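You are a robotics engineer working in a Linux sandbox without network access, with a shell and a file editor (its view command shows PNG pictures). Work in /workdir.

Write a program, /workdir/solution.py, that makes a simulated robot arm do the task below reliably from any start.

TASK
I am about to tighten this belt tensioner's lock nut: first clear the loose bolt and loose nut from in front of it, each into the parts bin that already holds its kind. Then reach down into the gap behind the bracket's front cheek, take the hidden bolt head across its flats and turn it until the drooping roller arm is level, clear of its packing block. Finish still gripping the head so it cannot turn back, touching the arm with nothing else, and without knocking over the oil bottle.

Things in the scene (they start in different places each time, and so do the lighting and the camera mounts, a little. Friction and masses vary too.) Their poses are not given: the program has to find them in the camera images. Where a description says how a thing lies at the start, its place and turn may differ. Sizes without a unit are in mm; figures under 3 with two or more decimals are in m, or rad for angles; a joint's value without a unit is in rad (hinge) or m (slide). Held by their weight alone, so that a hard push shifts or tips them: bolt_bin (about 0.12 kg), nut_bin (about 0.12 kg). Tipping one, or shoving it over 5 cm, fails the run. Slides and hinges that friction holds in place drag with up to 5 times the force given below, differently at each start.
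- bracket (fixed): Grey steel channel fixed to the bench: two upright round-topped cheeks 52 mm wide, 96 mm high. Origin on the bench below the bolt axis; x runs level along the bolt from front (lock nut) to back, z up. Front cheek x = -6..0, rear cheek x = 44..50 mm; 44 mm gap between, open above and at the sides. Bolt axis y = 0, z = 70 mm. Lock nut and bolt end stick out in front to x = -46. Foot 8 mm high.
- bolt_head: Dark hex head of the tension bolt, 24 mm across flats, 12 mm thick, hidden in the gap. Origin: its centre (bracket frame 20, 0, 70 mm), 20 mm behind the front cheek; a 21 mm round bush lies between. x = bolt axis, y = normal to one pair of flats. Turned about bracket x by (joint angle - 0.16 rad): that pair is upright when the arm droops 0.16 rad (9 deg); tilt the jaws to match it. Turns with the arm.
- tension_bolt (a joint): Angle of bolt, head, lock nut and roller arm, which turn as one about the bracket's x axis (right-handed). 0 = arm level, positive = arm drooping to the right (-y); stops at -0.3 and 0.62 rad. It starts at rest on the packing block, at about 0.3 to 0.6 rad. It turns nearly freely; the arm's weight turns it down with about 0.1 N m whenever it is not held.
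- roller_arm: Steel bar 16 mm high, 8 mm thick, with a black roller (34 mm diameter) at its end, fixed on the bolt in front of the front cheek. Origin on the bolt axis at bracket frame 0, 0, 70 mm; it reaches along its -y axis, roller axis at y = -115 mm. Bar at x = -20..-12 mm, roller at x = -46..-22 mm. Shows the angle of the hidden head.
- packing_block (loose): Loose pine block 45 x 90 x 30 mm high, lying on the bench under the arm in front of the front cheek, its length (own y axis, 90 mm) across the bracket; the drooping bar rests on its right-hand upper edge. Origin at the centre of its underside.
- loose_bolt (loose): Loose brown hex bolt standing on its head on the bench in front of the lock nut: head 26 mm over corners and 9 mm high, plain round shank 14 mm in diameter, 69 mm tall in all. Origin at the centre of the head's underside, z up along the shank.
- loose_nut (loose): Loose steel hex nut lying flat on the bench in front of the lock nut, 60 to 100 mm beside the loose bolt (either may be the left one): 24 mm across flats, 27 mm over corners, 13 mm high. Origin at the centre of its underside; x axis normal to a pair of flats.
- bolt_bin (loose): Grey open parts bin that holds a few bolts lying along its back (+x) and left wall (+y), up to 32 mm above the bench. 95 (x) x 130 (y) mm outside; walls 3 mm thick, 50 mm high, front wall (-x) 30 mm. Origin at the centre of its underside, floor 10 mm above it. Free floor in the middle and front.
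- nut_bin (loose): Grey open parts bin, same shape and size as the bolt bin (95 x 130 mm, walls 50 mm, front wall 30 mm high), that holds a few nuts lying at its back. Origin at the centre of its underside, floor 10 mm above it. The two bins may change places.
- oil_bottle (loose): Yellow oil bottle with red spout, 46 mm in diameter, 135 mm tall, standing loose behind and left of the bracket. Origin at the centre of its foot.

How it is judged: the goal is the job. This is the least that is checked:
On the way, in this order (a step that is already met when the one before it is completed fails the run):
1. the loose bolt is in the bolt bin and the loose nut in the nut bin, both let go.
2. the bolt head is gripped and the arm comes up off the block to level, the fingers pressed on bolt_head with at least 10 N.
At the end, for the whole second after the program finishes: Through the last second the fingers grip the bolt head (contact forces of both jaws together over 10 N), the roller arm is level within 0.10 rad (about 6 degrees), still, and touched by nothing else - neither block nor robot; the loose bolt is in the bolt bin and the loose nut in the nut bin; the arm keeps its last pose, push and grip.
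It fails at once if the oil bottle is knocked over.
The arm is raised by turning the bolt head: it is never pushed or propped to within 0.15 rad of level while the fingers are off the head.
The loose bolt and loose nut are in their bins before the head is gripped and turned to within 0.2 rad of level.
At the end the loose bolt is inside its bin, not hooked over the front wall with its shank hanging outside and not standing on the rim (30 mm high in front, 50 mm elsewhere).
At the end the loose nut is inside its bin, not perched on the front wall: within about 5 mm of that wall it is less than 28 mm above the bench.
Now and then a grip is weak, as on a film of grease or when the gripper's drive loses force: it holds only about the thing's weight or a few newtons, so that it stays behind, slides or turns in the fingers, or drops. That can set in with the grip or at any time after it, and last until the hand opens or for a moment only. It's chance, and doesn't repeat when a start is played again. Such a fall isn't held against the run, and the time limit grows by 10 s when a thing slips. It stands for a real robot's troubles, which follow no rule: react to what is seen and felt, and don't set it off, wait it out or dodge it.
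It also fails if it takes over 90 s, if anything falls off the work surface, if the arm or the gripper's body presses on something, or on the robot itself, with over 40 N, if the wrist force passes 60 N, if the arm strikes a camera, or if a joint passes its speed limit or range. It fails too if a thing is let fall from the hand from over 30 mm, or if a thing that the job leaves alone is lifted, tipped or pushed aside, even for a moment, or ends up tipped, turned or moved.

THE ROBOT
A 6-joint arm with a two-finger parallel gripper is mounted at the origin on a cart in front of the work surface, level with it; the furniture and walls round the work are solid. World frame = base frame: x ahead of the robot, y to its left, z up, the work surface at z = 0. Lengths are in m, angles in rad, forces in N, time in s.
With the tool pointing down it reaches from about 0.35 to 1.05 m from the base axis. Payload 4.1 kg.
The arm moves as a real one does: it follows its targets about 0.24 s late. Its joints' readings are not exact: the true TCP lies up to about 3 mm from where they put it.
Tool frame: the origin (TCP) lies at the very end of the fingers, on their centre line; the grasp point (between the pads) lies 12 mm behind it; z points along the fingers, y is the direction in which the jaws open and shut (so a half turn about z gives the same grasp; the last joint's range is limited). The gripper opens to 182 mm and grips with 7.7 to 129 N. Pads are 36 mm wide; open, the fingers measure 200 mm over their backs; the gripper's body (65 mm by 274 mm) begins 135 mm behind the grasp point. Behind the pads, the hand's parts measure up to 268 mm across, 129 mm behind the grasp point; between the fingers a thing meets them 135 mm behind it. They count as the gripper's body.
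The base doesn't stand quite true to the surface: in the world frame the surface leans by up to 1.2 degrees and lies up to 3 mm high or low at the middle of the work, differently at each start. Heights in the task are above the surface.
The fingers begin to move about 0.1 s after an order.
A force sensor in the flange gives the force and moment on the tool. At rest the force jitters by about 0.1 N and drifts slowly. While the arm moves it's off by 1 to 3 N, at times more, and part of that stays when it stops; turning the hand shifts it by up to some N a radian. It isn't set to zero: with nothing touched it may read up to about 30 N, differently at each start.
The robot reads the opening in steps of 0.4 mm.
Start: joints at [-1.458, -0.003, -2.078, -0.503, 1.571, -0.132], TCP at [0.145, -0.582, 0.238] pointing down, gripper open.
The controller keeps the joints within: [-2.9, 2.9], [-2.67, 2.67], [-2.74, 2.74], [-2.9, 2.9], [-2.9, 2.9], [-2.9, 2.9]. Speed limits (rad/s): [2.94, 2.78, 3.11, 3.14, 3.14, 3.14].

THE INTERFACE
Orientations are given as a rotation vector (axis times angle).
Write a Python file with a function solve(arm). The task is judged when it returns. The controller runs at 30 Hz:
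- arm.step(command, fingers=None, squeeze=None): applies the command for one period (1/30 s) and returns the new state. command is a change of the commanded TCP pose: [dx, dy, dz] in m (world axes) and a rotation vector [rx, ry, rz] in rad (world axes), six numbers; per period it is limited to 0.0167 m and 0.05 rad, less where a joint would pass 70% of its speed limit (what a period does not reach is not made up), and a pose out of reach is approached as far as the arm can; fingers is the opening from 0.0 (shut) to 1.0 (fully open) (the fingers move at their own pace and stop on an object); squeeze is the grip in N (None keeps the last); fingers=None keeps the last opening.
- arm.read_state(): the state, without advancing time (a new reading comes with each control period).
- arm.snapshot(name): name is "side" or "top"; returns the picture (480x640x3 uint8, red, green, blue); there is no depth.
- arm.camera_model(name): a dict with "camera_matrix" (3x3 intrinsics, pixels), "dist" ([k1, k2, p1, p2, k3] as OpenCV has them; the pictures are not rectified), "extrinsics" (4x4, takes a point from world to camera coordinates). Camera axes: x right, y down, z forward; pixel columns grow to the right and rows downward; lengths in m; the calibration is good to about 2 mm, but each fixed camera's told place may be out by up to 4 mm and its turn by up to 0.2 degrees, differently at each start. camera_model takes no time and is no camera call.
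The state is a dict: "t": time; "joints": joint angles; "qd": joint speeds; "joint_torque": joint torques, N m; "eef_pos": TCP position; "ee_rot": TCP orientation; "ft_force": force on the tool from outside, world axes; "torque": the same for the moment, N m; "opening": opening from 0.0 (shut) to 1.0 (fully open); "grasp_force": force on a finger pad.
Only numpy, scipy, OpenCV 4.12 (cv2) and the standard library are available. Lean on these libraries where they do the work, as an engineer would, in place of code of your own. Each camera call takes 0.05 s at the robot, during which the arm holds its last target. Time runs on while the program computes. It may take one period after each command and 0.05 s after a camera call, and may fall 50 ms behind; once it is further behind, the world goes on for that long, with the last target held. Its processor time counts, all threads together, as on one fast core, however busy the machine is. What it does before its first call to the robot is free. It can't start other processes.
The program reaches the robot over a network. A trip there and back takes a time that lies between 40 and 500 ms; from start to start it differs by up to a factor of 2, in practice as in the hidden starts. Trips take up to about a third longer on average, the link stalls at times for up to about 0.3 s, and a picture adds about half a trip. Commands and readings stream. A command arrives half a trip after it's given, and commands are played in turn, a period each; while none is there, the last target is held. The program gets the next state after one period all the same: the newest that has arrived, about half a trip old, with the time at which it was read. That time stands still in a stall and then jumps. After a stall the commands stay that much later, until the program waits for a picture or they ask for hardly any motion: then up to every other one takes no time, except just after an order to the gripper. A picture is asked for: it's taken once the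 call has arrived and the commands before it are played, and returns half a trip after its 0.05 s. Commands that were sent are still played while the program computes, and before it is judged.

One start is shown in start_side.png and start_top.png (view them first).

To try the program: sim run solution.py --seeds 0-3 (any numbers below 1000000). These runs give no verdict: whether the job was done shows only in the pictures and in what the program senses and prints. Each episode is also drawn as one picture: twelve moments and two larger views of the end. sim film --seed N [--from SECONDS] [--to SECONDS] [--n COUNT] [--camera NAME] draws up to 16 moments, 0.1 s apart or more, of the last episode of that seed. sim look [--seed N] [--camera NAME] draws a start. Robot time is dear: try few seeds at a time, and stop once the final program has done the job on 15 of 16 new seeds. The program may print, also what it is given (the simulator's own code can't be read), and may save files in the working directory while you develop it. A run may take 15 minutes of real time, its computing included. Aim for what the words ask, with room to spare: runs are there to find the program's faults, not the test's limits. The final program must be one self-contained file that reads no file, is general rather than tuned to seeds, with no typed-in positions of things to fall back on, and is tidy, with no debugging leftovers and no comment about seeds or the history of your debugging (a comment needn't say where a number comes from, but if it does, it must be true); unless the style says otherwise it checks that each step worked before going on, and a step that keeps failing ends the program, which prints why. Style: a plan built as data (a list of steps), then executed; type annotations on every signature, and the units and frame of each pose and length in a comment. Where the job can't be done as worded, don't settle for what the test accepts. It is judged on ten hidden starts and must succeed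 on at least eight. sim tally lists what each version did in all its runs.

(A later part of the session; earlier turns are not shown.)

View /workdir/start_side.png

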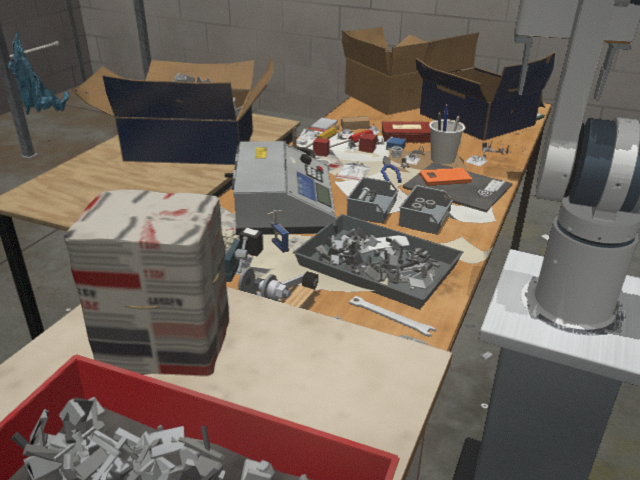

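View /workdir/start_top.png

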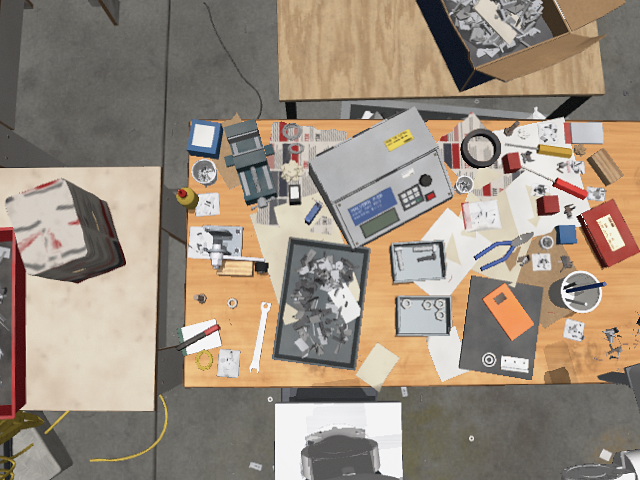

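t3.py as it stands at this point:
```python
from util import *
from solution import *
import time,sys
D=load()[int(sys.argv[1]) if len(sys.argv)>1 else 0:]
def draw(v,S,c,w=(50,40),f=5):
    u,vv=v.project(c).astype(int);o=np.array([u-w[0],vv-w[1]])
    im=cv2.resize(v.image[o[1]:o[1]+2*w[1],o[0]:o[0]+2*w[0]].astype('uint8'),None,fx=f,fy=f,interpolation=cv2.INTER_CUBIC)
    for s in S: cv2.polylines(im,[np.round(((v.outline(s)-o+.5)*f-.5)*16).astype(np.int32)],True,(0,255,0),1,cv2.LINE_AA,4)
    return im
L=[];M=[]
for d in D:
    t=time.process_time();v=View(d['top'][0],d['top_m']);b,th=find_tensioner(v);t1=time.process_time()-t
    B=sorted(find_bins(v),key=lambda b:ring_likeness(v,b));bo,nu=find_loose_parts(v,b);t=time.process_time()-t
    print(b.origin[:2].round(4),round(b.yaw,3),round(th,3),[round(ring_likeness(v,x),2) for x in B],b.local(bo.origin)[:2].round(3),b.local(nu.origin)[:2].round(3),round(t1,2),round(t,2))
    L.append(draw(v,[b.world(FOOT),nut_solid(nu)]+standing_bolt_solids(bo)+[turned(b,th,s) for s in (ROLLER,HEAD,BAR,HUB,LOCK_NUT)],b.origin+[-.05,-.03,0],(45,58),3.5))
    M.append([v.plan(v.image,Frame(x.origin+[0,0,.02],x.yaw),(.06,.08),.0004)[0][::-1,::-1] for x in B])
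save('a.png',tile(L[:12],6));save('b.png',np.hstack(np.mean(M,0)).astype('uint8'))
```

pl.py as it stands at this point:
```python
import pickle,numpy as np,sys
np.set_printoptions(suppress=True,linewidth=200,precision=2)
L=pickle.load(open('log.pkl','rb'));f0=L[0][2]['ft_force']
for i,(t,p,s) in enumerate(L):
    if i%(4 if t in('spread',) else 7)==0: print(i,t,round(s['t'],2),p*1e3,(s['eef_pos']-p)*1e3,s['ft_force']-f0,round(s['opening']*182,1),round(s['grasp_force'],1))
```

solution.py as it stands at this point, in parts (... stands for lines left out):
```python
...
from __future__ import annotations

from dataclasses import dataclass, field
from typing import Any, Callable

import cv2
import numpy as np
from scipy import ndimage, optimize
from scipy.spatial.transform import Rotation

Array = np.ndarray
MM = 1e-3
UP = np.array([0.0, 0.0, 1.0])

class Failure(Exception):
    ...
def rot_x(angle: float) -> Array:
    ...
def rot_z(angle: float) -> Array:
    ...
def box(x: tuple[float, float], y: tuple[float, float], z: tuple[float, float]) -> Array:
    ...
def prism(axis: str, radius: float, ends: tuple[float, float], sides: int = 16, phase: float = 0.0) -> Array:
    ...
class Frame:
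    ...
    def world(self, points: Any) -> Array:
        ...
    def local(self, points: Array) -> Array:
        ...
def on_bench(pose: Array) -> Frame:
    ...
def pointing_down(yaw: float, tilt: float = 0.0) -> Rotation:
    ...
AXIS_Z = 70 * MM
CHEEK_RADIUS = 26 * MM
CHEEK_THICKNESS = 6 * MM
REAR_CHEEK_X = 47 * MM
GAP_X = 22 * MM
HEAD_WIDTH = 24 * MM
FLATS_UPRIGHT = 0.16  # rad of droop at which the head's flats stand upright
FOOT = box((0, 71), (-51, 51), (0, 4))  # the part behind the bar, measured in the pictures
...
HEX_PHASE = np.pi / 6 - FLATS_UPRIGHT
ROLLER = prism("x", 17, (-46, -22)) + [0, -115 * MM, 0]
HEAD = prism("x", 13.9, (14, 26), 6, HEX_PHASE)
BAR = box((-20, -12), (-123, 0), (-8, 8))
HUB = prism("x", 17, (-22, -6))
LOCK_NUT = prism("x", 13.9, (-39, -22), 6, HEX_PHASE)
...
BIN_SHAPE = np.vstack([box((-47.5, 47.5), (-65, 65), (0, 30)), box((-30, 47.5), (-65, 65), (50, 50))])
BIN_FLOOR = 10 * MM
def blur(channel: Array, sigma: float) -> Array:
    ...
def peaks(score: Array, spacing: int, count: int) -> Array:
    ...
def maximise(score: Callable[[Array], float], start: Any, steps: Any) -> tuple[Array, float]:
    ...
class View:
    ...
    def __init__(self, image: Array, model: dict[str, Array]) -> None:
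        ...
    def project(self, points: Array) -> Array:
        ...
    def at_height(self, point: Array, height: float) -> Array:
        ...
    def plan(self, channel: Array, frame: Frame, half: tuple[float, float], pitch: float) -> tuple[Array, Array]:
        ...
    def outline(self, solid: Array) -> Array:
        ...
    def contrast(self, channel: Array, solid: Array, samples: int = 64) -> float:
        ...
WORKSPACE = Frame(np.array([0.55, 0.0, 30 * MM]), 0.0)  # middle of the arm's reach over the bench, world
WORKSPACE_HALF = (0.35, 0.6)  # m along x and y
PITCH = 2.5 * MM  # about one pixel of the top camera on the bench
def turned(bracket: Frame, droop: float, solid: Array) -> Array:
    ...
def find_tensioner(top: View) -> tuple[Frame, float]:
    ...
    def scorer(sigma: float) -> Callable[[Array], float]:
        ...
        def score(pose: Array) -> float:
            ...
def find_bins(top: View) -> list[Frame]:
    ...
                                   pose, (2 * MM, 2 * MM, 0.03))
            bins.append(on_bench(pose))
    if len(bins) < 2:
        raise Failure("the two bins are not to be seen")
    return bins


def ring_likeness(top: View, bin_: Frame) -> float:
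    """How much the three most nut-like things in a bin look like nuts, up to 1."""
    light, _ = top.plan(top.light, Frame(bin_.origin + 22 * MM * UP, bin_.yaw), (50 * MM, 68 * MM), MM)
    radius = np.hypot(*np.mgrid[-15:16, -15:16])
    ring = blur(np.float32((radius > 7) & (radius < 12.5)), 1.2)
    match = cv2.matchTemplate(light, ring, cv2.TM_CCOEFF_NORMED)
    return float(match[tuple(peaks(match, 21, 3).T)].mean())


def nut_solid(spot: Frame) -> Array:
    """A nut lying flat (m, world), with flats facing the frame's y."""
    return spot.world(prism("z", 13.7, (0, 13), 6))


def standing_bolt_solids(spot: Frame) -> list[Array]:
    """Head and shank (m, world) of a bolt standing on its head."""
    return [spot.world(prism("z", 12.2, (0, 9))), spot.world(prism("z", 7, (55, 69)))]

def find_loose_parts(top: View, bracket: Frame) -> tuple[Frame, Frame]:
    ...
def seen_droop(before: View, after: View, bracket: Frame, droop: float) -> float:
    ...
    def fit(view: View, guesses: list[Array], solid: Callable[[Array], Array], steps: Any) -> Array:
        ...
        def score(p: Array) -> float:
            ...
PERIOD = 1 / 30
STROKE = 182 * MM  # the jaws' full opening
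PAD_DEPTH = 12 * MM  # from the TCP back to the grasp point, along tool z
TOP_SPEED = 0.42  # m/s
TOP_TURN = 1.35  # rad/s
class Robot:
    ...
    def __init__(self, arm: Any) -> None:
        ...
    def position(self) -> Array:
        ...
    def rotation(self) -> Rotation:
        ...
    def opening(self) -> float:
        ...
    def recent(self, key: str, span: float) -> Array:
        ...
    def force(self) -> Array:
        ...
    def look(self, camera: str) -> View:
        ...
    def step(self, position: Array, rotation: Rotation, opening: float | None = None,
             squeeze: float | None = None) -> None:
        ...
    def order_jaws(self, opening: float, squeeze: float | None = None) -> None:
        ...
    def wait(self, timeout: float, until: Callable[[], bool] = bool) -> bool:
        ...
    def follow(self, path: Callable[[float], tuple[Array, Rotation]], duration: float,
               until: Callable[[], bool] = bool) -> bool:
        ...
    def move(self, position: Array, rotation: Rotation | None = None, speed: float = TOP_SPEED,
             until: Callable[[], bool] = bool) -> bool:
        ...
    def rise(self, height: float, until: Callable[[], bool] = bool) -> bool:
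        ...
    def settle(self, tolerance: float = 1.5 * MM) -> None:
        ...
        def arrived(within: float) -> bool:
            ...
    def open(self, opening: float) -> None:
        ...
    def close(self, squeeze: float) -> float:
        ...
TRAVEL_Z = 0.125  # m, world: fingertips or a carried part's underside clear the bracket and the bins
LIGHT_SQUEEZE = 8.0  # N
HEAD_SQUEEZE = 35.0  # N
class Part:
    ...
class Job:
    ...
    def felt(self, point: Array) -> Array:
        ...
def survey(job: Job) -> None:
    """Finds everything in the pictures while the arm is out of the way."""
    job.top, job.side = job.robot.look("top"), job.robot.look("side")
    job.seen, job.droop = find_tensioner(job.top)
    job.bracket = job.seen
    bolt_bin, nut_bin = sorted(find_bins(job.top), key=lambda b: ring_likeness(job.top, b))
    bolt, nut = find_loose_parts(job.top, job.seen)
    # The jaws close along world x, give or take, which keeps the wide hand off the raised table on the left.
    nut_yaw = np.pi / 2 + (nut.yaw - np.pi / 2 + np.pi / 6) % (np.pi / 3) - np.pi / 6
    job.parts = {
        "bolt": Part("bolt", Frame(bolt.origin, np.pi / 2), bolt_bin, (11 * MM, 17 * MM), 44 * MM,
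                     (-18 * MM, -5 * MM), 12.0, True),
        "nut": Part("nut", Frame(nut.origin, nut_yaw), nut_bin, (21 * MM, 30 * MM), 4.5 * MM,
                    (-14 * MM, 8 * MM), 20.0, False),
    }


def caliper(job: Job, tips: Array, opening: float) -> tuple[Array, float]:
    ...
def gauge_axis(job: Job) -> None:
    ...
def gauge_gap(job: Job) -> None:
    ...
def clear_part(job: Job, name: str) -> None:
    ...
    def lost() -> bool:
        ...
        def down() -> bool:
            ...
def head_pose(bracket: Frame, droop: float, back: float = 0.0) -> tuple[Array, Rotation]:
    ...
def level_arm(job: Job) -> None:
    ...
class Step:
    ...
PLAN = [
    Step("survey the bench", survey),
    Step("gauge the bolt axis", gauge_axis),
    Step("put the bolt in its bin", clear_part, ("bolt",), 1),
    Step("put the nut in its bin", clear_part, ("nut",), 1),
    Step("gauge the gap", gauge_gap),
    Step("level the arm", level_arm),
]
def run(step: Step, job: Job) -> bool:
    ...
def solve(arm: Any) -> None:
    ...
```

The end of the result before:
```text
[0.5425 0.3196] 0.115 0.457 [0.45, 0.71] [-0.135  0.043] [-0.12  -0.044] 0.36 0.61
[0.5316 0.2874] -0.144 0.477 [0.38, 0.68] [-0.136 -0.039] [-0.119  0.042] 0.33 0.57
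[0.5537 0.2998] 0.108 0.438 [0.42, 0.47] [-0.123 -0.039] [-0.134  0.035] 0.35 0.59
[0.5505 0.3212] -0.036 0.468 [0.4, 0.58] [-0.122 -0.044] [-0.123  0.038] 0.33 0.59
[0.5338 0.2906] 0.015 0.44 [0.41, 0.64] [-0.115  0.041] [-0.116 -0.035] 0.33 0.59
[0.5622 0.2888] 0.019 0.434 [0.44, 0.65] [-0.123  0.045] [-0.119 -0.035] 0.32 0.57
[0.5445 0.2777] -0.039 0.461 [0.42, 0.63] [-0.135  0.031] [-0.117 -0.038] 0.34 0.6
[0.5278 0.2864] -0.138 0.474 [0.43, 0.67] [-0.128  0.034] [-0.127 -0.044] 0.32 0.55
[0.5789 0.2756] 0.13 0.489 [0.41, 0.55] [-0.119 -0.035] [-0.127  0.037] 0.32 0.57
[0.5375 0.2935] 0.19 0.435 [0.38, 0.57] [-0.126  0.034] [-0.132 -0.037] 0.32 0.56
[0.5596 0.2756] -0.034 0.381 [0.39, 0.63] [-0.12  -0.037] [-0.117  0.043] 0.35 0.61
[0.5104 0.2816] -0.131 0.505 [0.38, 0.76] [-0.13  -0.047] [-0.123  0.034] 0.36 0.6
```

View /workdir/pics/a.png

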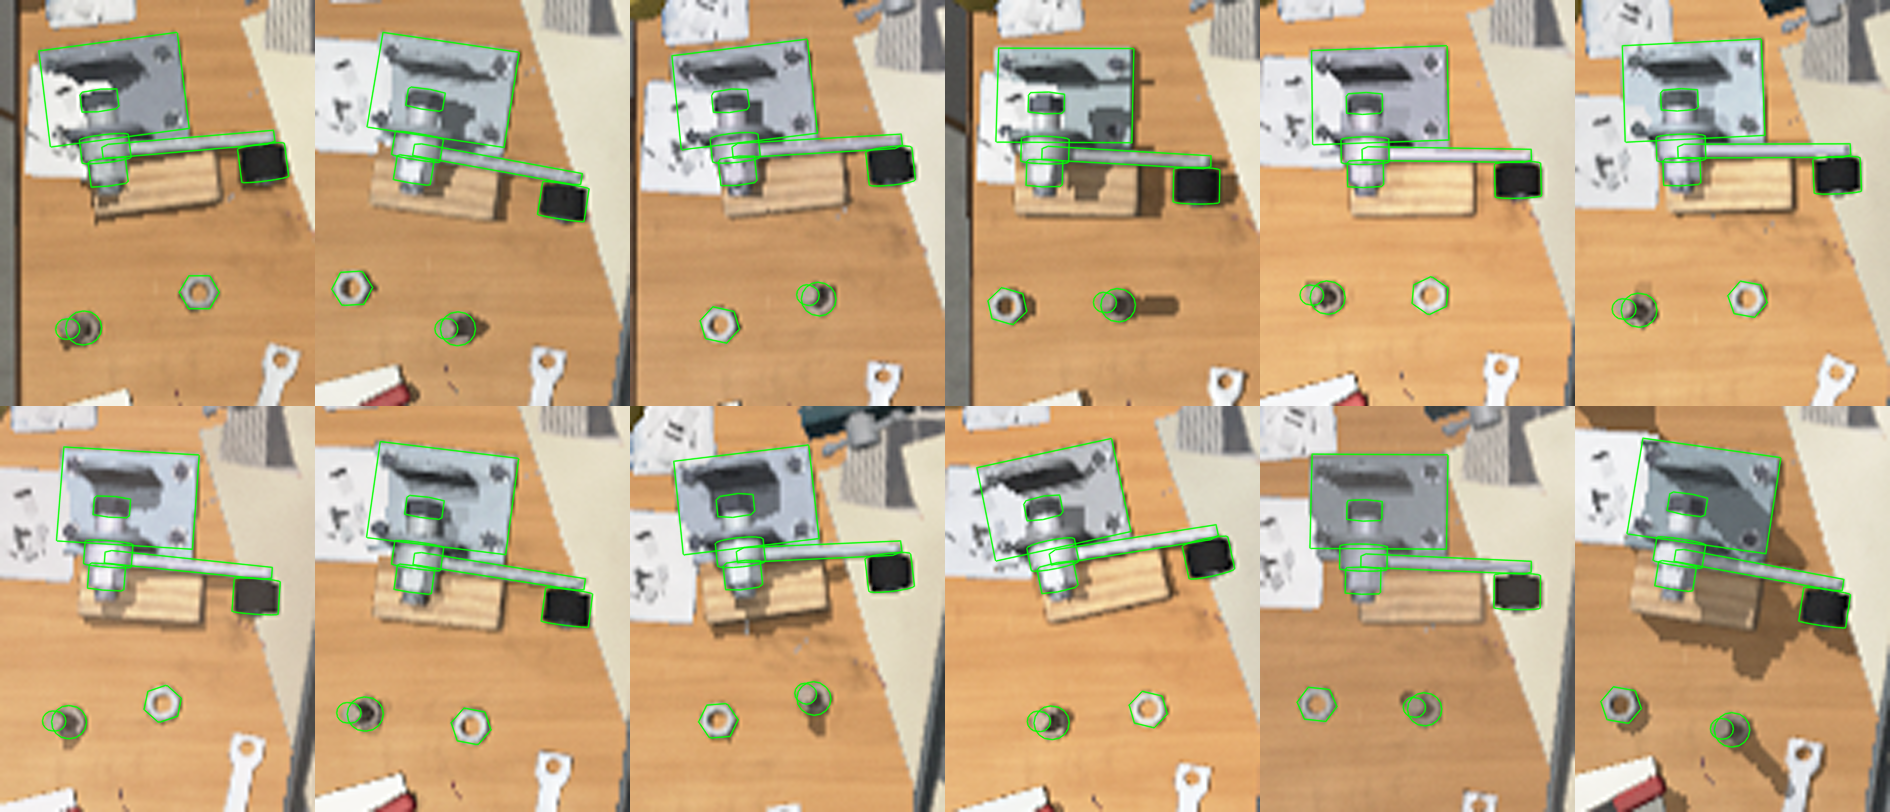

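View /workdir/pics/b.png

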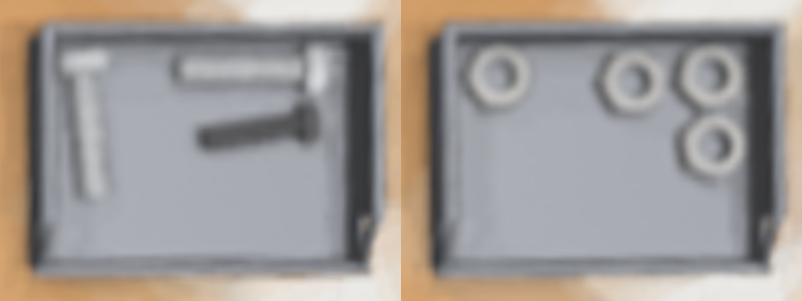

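```bash
cd /workdir; python3 - <<'E'
s=open('solution.py').read()
a=s.index('def ring_likeness');b=s.index('def nut_solid')
s=s[:a]+'''def ring_likeness(top: View, bin_: Frame) -> float:
    """How well the edges run in nut-sized circles at the three best places in a bin, up to 1."""
    light, _ = top.plan(top.light, Frame(bin_.origin + 22 * MM * UP, bin_.yaw), (50 * MM, 68 * MM), MM)
    slope = np.gradient(light, axis=0) + 1j * np.gradient(light, axis=1)
    edges = slope ** 2 / (abs(slope) ** 2 + 0.01 ** 2)  # squaring drops the edge's sign
    rows, columns = np.mgrid[-14:15, -14:15]
    offset = rows + 1j * columns
    ring = (abs(offset) > 4) & (abs(offset) < 14.5)
    match = signal.correlate(edges, ring * np.exp(2j * np.angle(offset)), "valid").real / ring.sum()
    return float(match[tuple(peaks(match, 21, 3).T)].mean())


'''+s[b:]
s=s.replace('import ndimage, optimize','import ndimage, optimize, signal').replace('(-18 * MM, -5 * MM)','(-19 * MM, 12 * MM)')
open('solution.py','w').write(s)
E
python3 t3.py | cut -c1-60
cat > harness.py <<'E'

# ---- dev harness
import pickle as _pk, sys as _sys, traceback as _tb
_solve=solve; _run=run; _cal=caliper
class _Arm:
    def __init__(s,a): s.a=a; s.log=[]; s.pics=[]; s.tag=''
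    def read_state(s): return s.a.read_state()
    def camera_model(s,n): return s.a.camera_model(n)
    def snapshot(s,n):
        im=s.a.snapshot(n); s.pics.append((n,s.a.read_state()['t'],im,s.a.camera_model(n))); return im
    def step(s,c,f=None,q=None):
        c,f,q=_inject(s,c,f,q)
        st=s.a.step(c,f,q); fr=_sys._getframe(1); r=fr.f_locals['self']; names=[]
        while fr and fr.f_code.co_name!='_run2': names.append(fr.f_code.co_name); fr=fr.f_back
        s.log.append(('/'.join(n for n in names[::-1] if n not in('run','step','follow','wait')),r.goal.copy(),dict(st))); return st
def _inject(s,c,f,q): return c,f,q
def _run2(step,job):
    ok=_run(step,job); print(f"[{job.robot.state['t']:.1f}] {step.name} {ok}", end=' ')
    if hasattr(job,'seen') and 'gauge' in step.name: print('off',(job.seen.local(job.bracket.origin)*1e3).round(1),'droop',round(job.droop,3),end='')
    if 'bolt in' in step.name: print(job.bin_bench_z,end='')
    print(); job.robot.arm.job=job; return ok
def caliper(job,tips,o):
    t,w=_cal(job,tips,o); print('   caliper',(t*1e3).round(1),round(w*1e3,1)); return t,w
run=_run2
def solve(arm):
    a=_Arm(arm); key=int(abs(arm.camera_model('top')['extrinsics'][0,3])*1e6); print('key',key)
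    try: _solve(a)
    except Exception: print(_tb.format_exc())
    j=getattr(a,'job',None)
    _pk.dump(dict(log=a.log,pics=a.pics,br=(j.bracket.origin,j.bracket.yaw) if j and hasattr(j,'bracket') else None),open(f'logs/{key}.pkl','wb'))
E
mkdir -p logs; cat > dev.sh <<'E'
cat solution.py harness.py $2 > dev.py; sim run dev.py --seeds $1
E
cat > pl.py <<'E'
import pickle,numpy as np,sys
np.set_printoptions(suppress=True,linewidth=200,precision=1,floatmode='fixed',sign=' ')
d=pickle.load(open(f'logs/{sys.argv[1]}.pkl','rb'));L=d['log'];f0=L[0][2]['ft_force']
if len(sys.argv)==2:
    i=0
    while i<len(L):
        j=i
        while j<len(L) and L[j][0]==L[i][0]: j+=1
        t,p,s=L[j-1];print(f"{s['t']:.1f} {(j-i)/30:.1f}",t,p*1e3,(s['eef_pos']-p)*1e3,s['ft_force']-f0,round(s['opening']*182,1),round(s['grasp_force'],1));i=j
else:
    for i,(t,p,s) in enumerate(L):
        if float(sys.argv[2])<=s['t']<=float(sys.argv[3]) and i%int(sys.argv[4])==0: print(f"{s['t']:.2f}",t,s['eef_pos']*1e3,(s['eef_pos']-p)*1e3,s['ft_force']-f0,round(s['opening']*182,1),round(s['grasp_force'],1))
E
sh dev.sh 0
```

```text
[0.5425 0.3196] 0.115 0.457 [0.22, 0.65] [-0.135  0.043] [-0
[0.5316 0.2874] -0.144 0.477 [0.2, 0.63] [-0.136 -0.039] [-0
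[0.5537 0.2998] 0.108 0.438 [0.25, 0.41] [-0.123 -0.039] [-0
[0.5505 0.3212] -0.036 0.468 [0.32, 0.54] [-0.122 -0.044] [-
[0.5338 0.2906] 0.015 0.44 [0.24, 0.63] [-0.115  0.041] [-0.
[0.5622 0.2888] 0.019 0.434 [0.24, 0.62] [-0.123  0.045] [-0
[0.5445 0.2777] -0.039 0.461 [0.24, 0.58] [-0.135  0.031] [-
[0.5278 0.2864] -0.138 0.474 [0.23, 0.67] [-0.128  0.034] [-
[0.5789 0.2756] 0.13 0.489 [0.26, 0.48] [-0.119 -0.035] [-0.
[0.5375 0.2935] 0.19 0.435 [0.23, 0.51] [-0.126  0.034] [-0.
[0.5596 0.2756] -0.034 0.381 [0.23, 0.58] [-0.12  -0.037] [-
[0.5104 0.2816] -0.131 0.505 [0.25, 0.73] [-0.13  -0.047] [-
seed 0: stopped at 44.03 s: the force at the wrist passed 60 N (44.03 s, 0.6 s of it while the program computed)
  peaks (forces smoothed over 0.04 s; joint_speed as a share of its limit): {'wrist_N': 60.02, 'joint_speed': 0.39}
  printed:
    key 85774
    [0.0] survey the bench True 
       caliper [ 43.6 -28.4  60.8] 51.9
       caliper [ 42.  -24.3  87.2] 43.5
    [9.1] gauge the bolt axis True off [-0.  -2.4  3.1] droop 0.477
    [21.5] put the bolt in its bin True -0.002733345078862512
    [33.0] put the nut in its bin True 
       caliper [37.3  0.1 90.2] 16.8
    [37.5] gauge the gap True off [-6.7 -2.4  3.1] droop 0.477
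seed 0 drawn, picture: /workdir/pics/film_14_0.png
1 run
```

```bash
cd /workdir; ls logs; python3 pl.py 85774; python3 pl.py 85774 39 45 3
```

View /workdir/pics/film_14_0.png

```text
Traceback (most recent call last):
  File "/workdir/pl.py", line 3, in <module>
    d=pickle.load(open(f'logs/{sys.argv[1]}.pkl','rb'));L=d['log'];f0=L[0][2]['ft_force']
                  ~~~~^^^^^^^^^^^^^^^^^^^^^^^^^^^^^^^^
FileNotFoundError: [Errno 2] No such file or directory: 'logs/85774.pkl'
Traceback (most recent call last):
  File "/workdir/pl.py", line 3, in <module>
    d=pickle.load(open(f'logs/{sys.argv[1]}.pkl','rb'));L=d['log'];f0=L[0][2]['ft_force']
                  ~~~~^^^^^^^^^^^^^^^^^^^^^^^^^^^^^^^^
FileNotFoundError: [Errno 2] No such file or directory: 'logs/85774.pkl'
```

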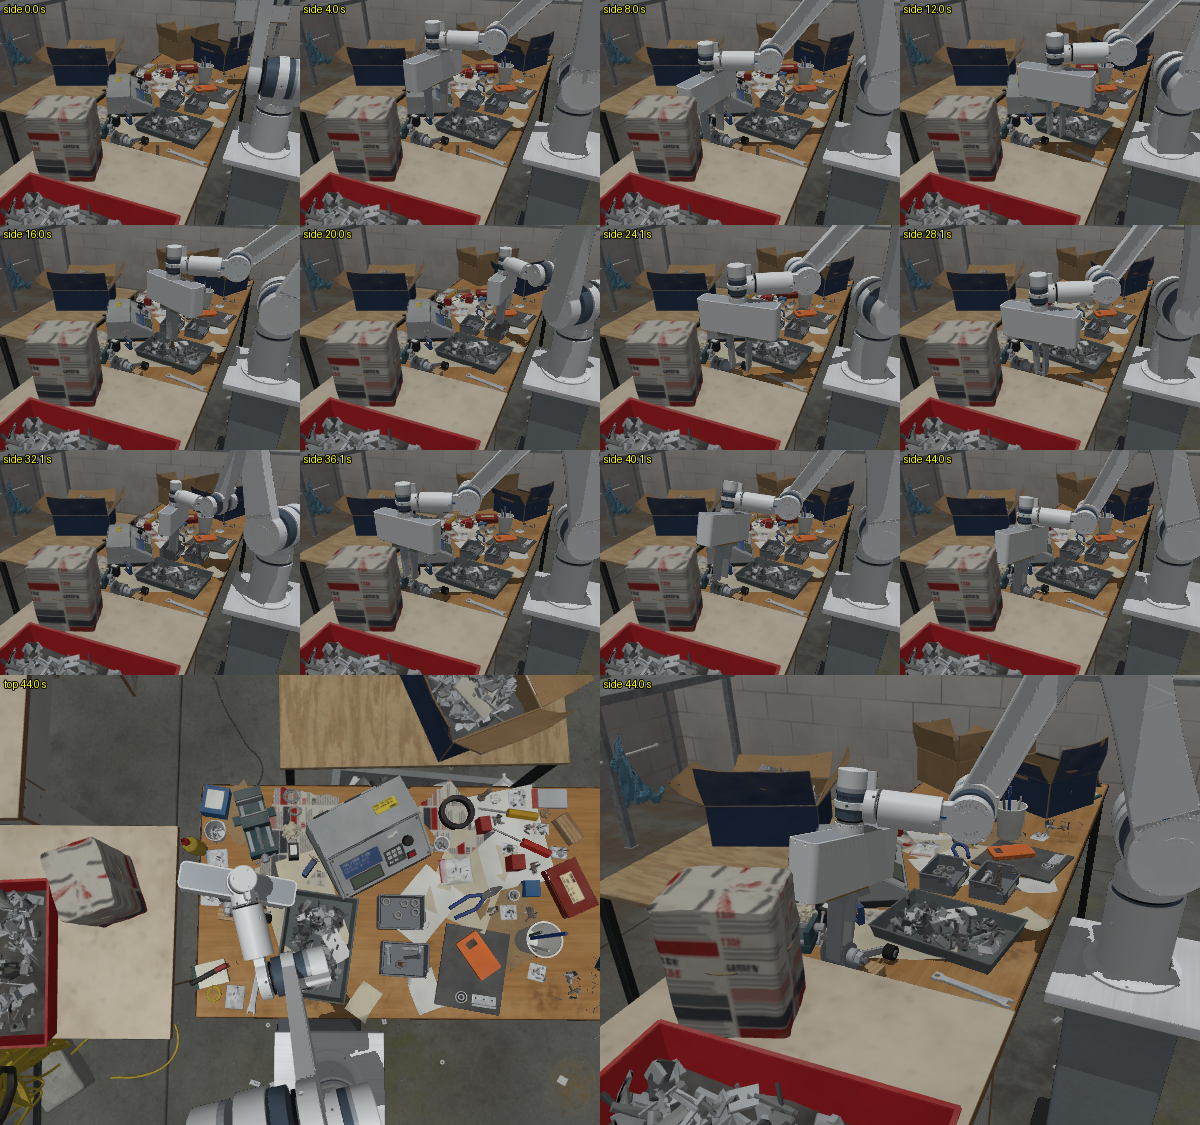

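```bash
cd /workdir; python3 - <<'E'
s=open('harness.py').read()
s=s.replace("""dict(st))); return st""","""dict(st)))
        if len(s.log)%3==0 and 'level' in s.log[-1][0]:
            with open(f'logs/{s.key}.txt','a') as h:
                for t,p,x in s.log[-3:]: h.write(f"{x['t']:.2f} {t} {np.round(s.job.bracket.local(x['eef_pos'])*1e3,1)} {np.round((x['eef_pos']-p)*1e3,1)} F {np.round(x['ft_force']-s.log[0][2]['ft_force'],1)} tilt {np.arcsin(-(rot_z(-s.job.bracket.yaw)@Rotation.from_rotvec(x['ee_rot']).apply([0,0,-1]))[1]):.3f} {x['opening']*182:.1f} {x['grasp_force']:.1f}\\n")
        return st""")
s=s.replace("print('key',key)","print('key',key); a.key=key; open(f'logs/{key}.txt','w').close(); np.set_printoptions(suppress=True)")
s=s.replace("""    j=getattr(a,'job',None)
    _pk""","""    finally:
      j=getattr(a,'job',None)
      _pk""")
open('harness.py','w').write(s)
E
cat > only.py <<'E'
PLAN=[s for s in PLAN if ' bin' not in s.name]
HEAD_SQUEEZE=20.
E
sh dev.sh 0 only.py; awk 'NR%3==0' logs/85774.txt | tail -75
```

```text
seed 0: ran (24.11 s, 0.58 s of it while the program computed)
  peaks (forces smoothed over 0.04 s; joint_speed as a share of its limit): {'wrist_N': 38.96, 'joint_speed': 0.41}
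  printed:
    key 85774
    [0.0] survey the bench True 
       caliper [ 43.7 -28.4  60.8] 51.9
       caliper [ 42.  -24.3  87.2] 43.5
    [9.0] gauge the bolt axis True off [-0.  -2.4  3.1] droop 0.477
       caliper [37.3 -0.  90.3] 17.2
    [13.2] gauge the gap True off [-6.7 -2.4  3.1] droop 0.477
    seen droop 0.02090835571289032
    [22.6] level the arm True 
    Done: parts in their bins, arm held level.
seed 0 drawn, picture: /workdir/pics/film_15_0.png
1 run
15.18 level_arm/move [ 31.3 -12.2 114.8] [ 8.7 -1.2  2.6] F [-5.1 -2.2  0.3] tilt 0.243 40.1 0.0
15.28 level_arm/move [ 29.5 -13.  114.6] [ 7.3 -1.6  2.4] F [-4.9 -2.6  0.1] tilt 0.257 40.1 0.0
15.38 level_arm/settle [ 28.  -13.6 114.5] [ 5.8 -2.   2.3] F [-5.5 -3.1  0.2] tilt 0.267 40.1 0.0
15.48 level_arm/settle [ 27.  -14.  114.3] [ 4.8 -2.2  2.1] F [-5.7 -2.2  0.8] tilt 0.274 40.1 0.0
15.58 level_arm/settle [ 26.3 -13.6 114.5] [ 4.1 -1.7  2.3] F [-4.3 -2.6  0.5] tilt 0.279 40.1 0.0
15.68 level_arm/settle [ 24.7 -13.4 113.9] [ 2.5 -1.3  1.7] F [-4.  -1.9  0.2] tilt 0.283 40.1 0.0
15.78 level_arm/settle [ 23.4 -13.3 113.3] [ 1.3 -1.   1.1] F [-4.5 -1.8  0.1] tilt 0.285 40.1 0.0
15.88 level_arm/settle [ 22.8 -13.1 113.1] [ 0.7 -0.8  0.9] F [-4.9 -1.9  0.3] tilt 0.286 40.1 0.0
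15.98 level_arm/settle [ 22.5 -13.1 113.1] [ 0.5 -0.6  0.9] F [-4.9 -1.5  0.3] tilt 0.286 40.1 0.0
16.08 level_arm/move [ 22.4 -13.  113. ] [ 0.3 -0.7  1.2] F [-4.8 -2.   0.4] tilt 0.287 40.1 0.0
16.18 level_arm/move [ 22.3 -13.  113. ] [ 0.1 -1.2  2.9] F [-5.  -1.9  0.4] tilt 0.287 40.1 0.0
16.28 level_arm/move [ 22.4 -12.9 113.1] [ 0.1 -2.   6.1] F [-5.3 -1.8  0.2] tilt 0.287 40.1 0.0
16.38 level_arm/move [ 23.2 -12.6 113.9] [ 0.7 -3.  10.8] F [-5.6 -2.3  0.2] tilt 0.288 40.1 0.0
16.48 level_arm/move [ 24.2 -12.3 113.5] [ 1.6 -4.2 15.2] F [-4.7 -2.1  0.7] tilt 0.289 40.1 0.0
16.58 level_arm/move [ 24.3 -12.2 109.5] [ 1.5 -5.7 16.5] F [-5.3 -2.   0.6] tilt 0.289 40.1 0.0
16.68 level_arm/move [ 24.  -12.3 104.7] [ 0.9 -7.4 17.5] F [-5.9 -1.9  0.6] tilt 0.288 40.1 0.0
16.78 level_arm/move [ 24.6 -12.1 100.6] [ 1.3 -9.  19. ] F [-5.3 -2.2  0.7] tilt 0.288 40.1 0.0
16.88 level_arm/move [ 24.7 -10.9  95.7] [ 1.4 -9.5 19.8] F [-4.2 -2.9  1.3] tilt 0.288 40.1 0.0
16.98 level_arm/move [23.8 -8.3 90.2] [ 0.6 -8.2 19.4] F [-4.5 -2.2  1.2] tilt 0.288 40.1 0.0
17.08 level_arm/move [22.9 -5.5 84.4] [-0.1 -6.7 18.3] F [-5.2 -2.4  1.8] tilt 0.288 40.1 0.0
17.18 level_arm/move [22.3 -3.1 78.9] [-0.5 -5.3 16.4] F [-5.5 -1.8  0.4] tilt 0.288 40.1 0.0
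17.28 level_arm/move [22.  -1.1 73.7] [-0.6 -4.1 13.8] F [-5.  -1.9  0.7] tilt 0.289 40.1 0.0
17.38 level_arm/move [21.7  0.4 68.9] [-0.7 -2.9 10.4] F [-4.8 -2.7  0.3] tilt 0.289 40.1 0.0
17.48 level_arm/settle [21.4  1.6 64.9] [-0.8 -1.7  6.5] F [-5.1 -2.3 -0.1] tilt 0.289 40.1 0.0
17.58 level_arm/settle [21.2  2.5 61.9] [-0.9 -0.8  3.4] F [-5.3 -1.9 -0. ] tilt 0.289 40.1 0.0
17.68 level_arm/settle [21.1  3.  60.2] [-0.9 -0.3  1.7] F [-5.8 -1.9  0.4] tilt 0.289 40.1 0.0
17.78 level_arm/settle [21.2  3.2 59.6] [-0.8 -0.   1.1] F [-5.5 -1.8  0.8] tilt 0.289 40.1 0.0
17.88 level_arm/settle [21.3  3.4 59.5] [-0.7  0.1  1. ] F [-5.5 -1.7  0.6] tilt 0.289 40.1 0.0
17.98 level_arm/settle [21.3  3.4 59.4] [-0.6  0.1  0.9] F [-5.4 -1.8  0.7] tilt 0.289 40.1 0.0
18.08 level_arm/settle [21.4  3.2 59.2] [-0.6 -0.2  0.7] F [-4.9 -1.9  0.6] tilt 0.288 40.1 0.0
18.18 level_arm/close [21.5  2.9 59. ] [-0.6 -0.5  0.5] F [-5.  -2.   0.5] tilt 0.287 40.1 0.0
18.28 level_arm/close [21.5  2.8 58.9] [-0.6 -0.5  0.4] F [-4.9 -2.   0.4] tilt 0.287 39.7 0.0
18.38 level_arm/close [21.5  3.4 59.2] [-0.5  0.1  0.7] F [ 3.1 23.9 -4.2] tilt 0.289 24.0 24.4
18.48 level_arm/close [21.5  3.5 59.1] [-0.5  0.2  0.7] F [ 4.9  6.  -3.7] tilt 0.288 24.0 20.0
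18.58 level_arm/close [21.5  3.5 59.1] [-0.5  0.2  0.7] F [ 5.   5.9 -3.3] tilt 0.288 24.0 20.0
18.68 level_arm [21.5  3.5 59.1] [-0.5  0.2  0.7] F [ 4.9  6.1 -3.3] tilt 0.288 24.0 20.0
18.78 level_arm [21.5  3.5 59.1] [-0.5  0.2  0.7] F [ 4.9  6.2 -3.4] tilt 0.288 24.0 20.0
18.88 level_arm [21.5  3.5 59.1] [-0.5  0.3  0.7] F [ 5.2  6.  -3.3] tilt 0.288 24.0 20.0
18.98 level_arm [21.4  3.5 59.1] [-0.5  0.4  0.7] F [6.8 4.8 0.5] tilt 0.287 24.0 20.0
19.08 level_arm [21.5  3.5 59. ] [-0.4  0.6  0.7] F [-2.2 -1.3 15.1] tilt 0.282 24.0 20.0
19.18 level_arm [21.6  3.4 58.7] [-0.3  0.8  0.3] F [-8.4 -5.4 28.6] tilt 0.274 24.0 20.0
19.28 level_arm [21.7  3.4 58.3] [-0.2  0.9  0. ] F [-13.7  -7.9  34.4] tilt 0.263 24.0 20.0
19.38 level_arm [21.7  3.2 58.2] [-0.1  1.  -0. ] F [-14.3  -8.   34.8] tilt 0.248 24.0 20.0
19.48 level_arm [21.8  2.9 58.1] [-0.1  1.  -0.1] F [-15.   -8.2  36.3] tilt 0.230 24.0 20.0
19.58 level_arm [21.8  2.6 58. ] [-0.   1.  -0.1] F [-14.3  -7.5  36.2] tilt 0.210 24.0 19.9
19.68 level_arm [21.9  2.3 57.8] [ 0.   1.  -0.3] F [-15.   -7.5  36.1] tilt 0.188 24.0 19.9
19.78 level_arm [21.9  2.  57.6] [ 0.1  0.9 -0.4] F [-13.2  -6.7  34.6] tilt 0.164 24.0 19.9
19.88 level_arm [22.   1.6 57.5] [ 0.1  0.9 -0.5] F [-15.7  -7.3  36.4] tilt 0.139 24.0 19.8
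19.98 level_arm [22.   1.2 57.4] [ 0.2  0.8 -0.6] F [-14.8  -7.2  36.1] tilt 0.113 24.0 19.8
20.08 level_arm [22.1  0.8 57.2] [ 0.2  0.7 -0.8] F [-13.3  -5.5  33.3] tilt 0.086 24.0 19.8
20.18 level_arm [22.2  0.4 57.1] [ 0.2  0.6 -0.9] F [-14.7  -6.5  35.6] tilt 0.059 24.0 19.8
20.28 level_arm [22.2 -0.  57. ] [ 0.3  0.5 -1. ] F [-15.3  -6.9  35.8] tilt 0.032 24.0 19.7
20.38 level_arm [22.2 -0.5 57.1] [ 0.3  0.3 -1. ] F [-13.6  -6.1  32.3] tilt 0.006 24.0 19.7
20.48 level_arm [22.2 -0.9 57.2] [ 0.2  0.1 -0.8] F [-2.8 -1.6 13.6] tilt -0.019 24.0 19.8
20.58 level_arm [22.1 -1.4 57.5] [ 0.1 -0.1 -0.6] F [ 16.9   5.9 -19.7] tilt -0.043 24.0 20.1
20.68 level_arm [22.  -1.7 57.7] [-0.  -0.2 -0.4] F [ 21.9   7.  -28.2] tilt -0.066 24.0 20.2
20.78 level_arm [22.1 -2.  57.7] [ 0.  -0.4 -0.4] F [ 16.5   5.2 -21.7] tilt -0.086 24.0 20.2
20.88 level_arm [22.1 -2.3 57.7] [ 0.  -0.5 -0.4] F [ 15.8   4.2 -20.9] tilt -0.105 24.0 20.1
20.98 level_arm [22.1 -2.6 57.8] [ 0.  -0.7 -0.4] F [ 14.4   3.2 -18.8] tilt -0.122 24.0 20.1
21.08 level_arm [22.2 -2.8 57.8] [ 0.  -0.9 -0.3] F [ 13.7   2.4 -17.9] tilt -0.135 24.0 20.1
21.18 level_arm [22.2 -2.9 57.9] [ 0.  -1.  -0.3] F [ 12.7   2.4 -16.8] tilt -0.145 24.0 20.1
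21.28 level_arm [22.2 -3.  57.9] [ 0.  -1.1 -0.3] F [ 12.4   2.4 -16.4] tilt -0.152 24.0 20.1
21.38 level_arm [22.2 -3.1 57.9] [ 0.  -1.2 -0.2] F [ 12.5   2.1 -16.6] tilt -0.155 24.0 20.1
21.48 level_arm [22.2 -3.1 57.9] [ 0.  -1.2 -0.2] F [ 13.    2.5 -16.9] tilt -0.157 24.0 20.1
21.58 level_arm [22.2 -3.1 57.9] [ 0.  -1.2 -0.2] F [ 13.1   2.6 -17.4] tilt -0.158 24.0 20.1
21.68 level_arm [22.2 -3.1 57.9] [ 0.  -1.2 -0.2] F [ 13.3   2.7 -17.6] tilt -0.158 24.0 20.1
21.78 level_arm [22.2 -3.1 57.9] [ 0.  -1.2 -0.2] F [ 13.5   2.7 -17.3] tilt -0.158 24.0 20.1
21.88 level_arm [22.2 -3.1 57.9] [ 0.  -1.2 -0.2] F [ 13.3   2.8 -17.1] tilt -0.158 24.0 20.1
21.98 level_arm [22.2 -3.1 57.9] [ 0.  -1.2 -0.2] F [ 13.3   2.8 -17.3] tilt -0.158 24.0 20.1
22.08 level_arm [22.2 -3.1 57.9] [ 0.  -1.2 -0.2] F [ 13.2   2.8 -17.2] tilt -0.158 24.0 20.1
22.18 level_arm [22.2 -3.1 57.9] [ 0.  -1.2 -0.2] F [ 13.2   2.9 -17.5] tilt -0.158 24.0 20.1
22.28 level_arm [22.2 -3.1 57.9] [ 0.  -1.2 -0.2] F [ 13.5   2.8 -17.5] tilt -0.158 24.0 20.1
22.38 level_arm [22.2 -3.1 57.9] [ 0.  -1.2 -0.2] F [ 13.4   2.6 -17.4] tilt -0.158 24.0 20.1
22.48 level_arm [22.2 -3.1 57.9] [ 0.  -1.2 -0.2] F [ 13.4   2.6 -17.3] tilt -0.158 24.0 20.1
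22.58 level_arm [22.2 -3.1 57.9] [ 0.  -1.2 -0.2] F [ 13.4   2.9 -17.4] tilt -0.158 24.0 20.1
```

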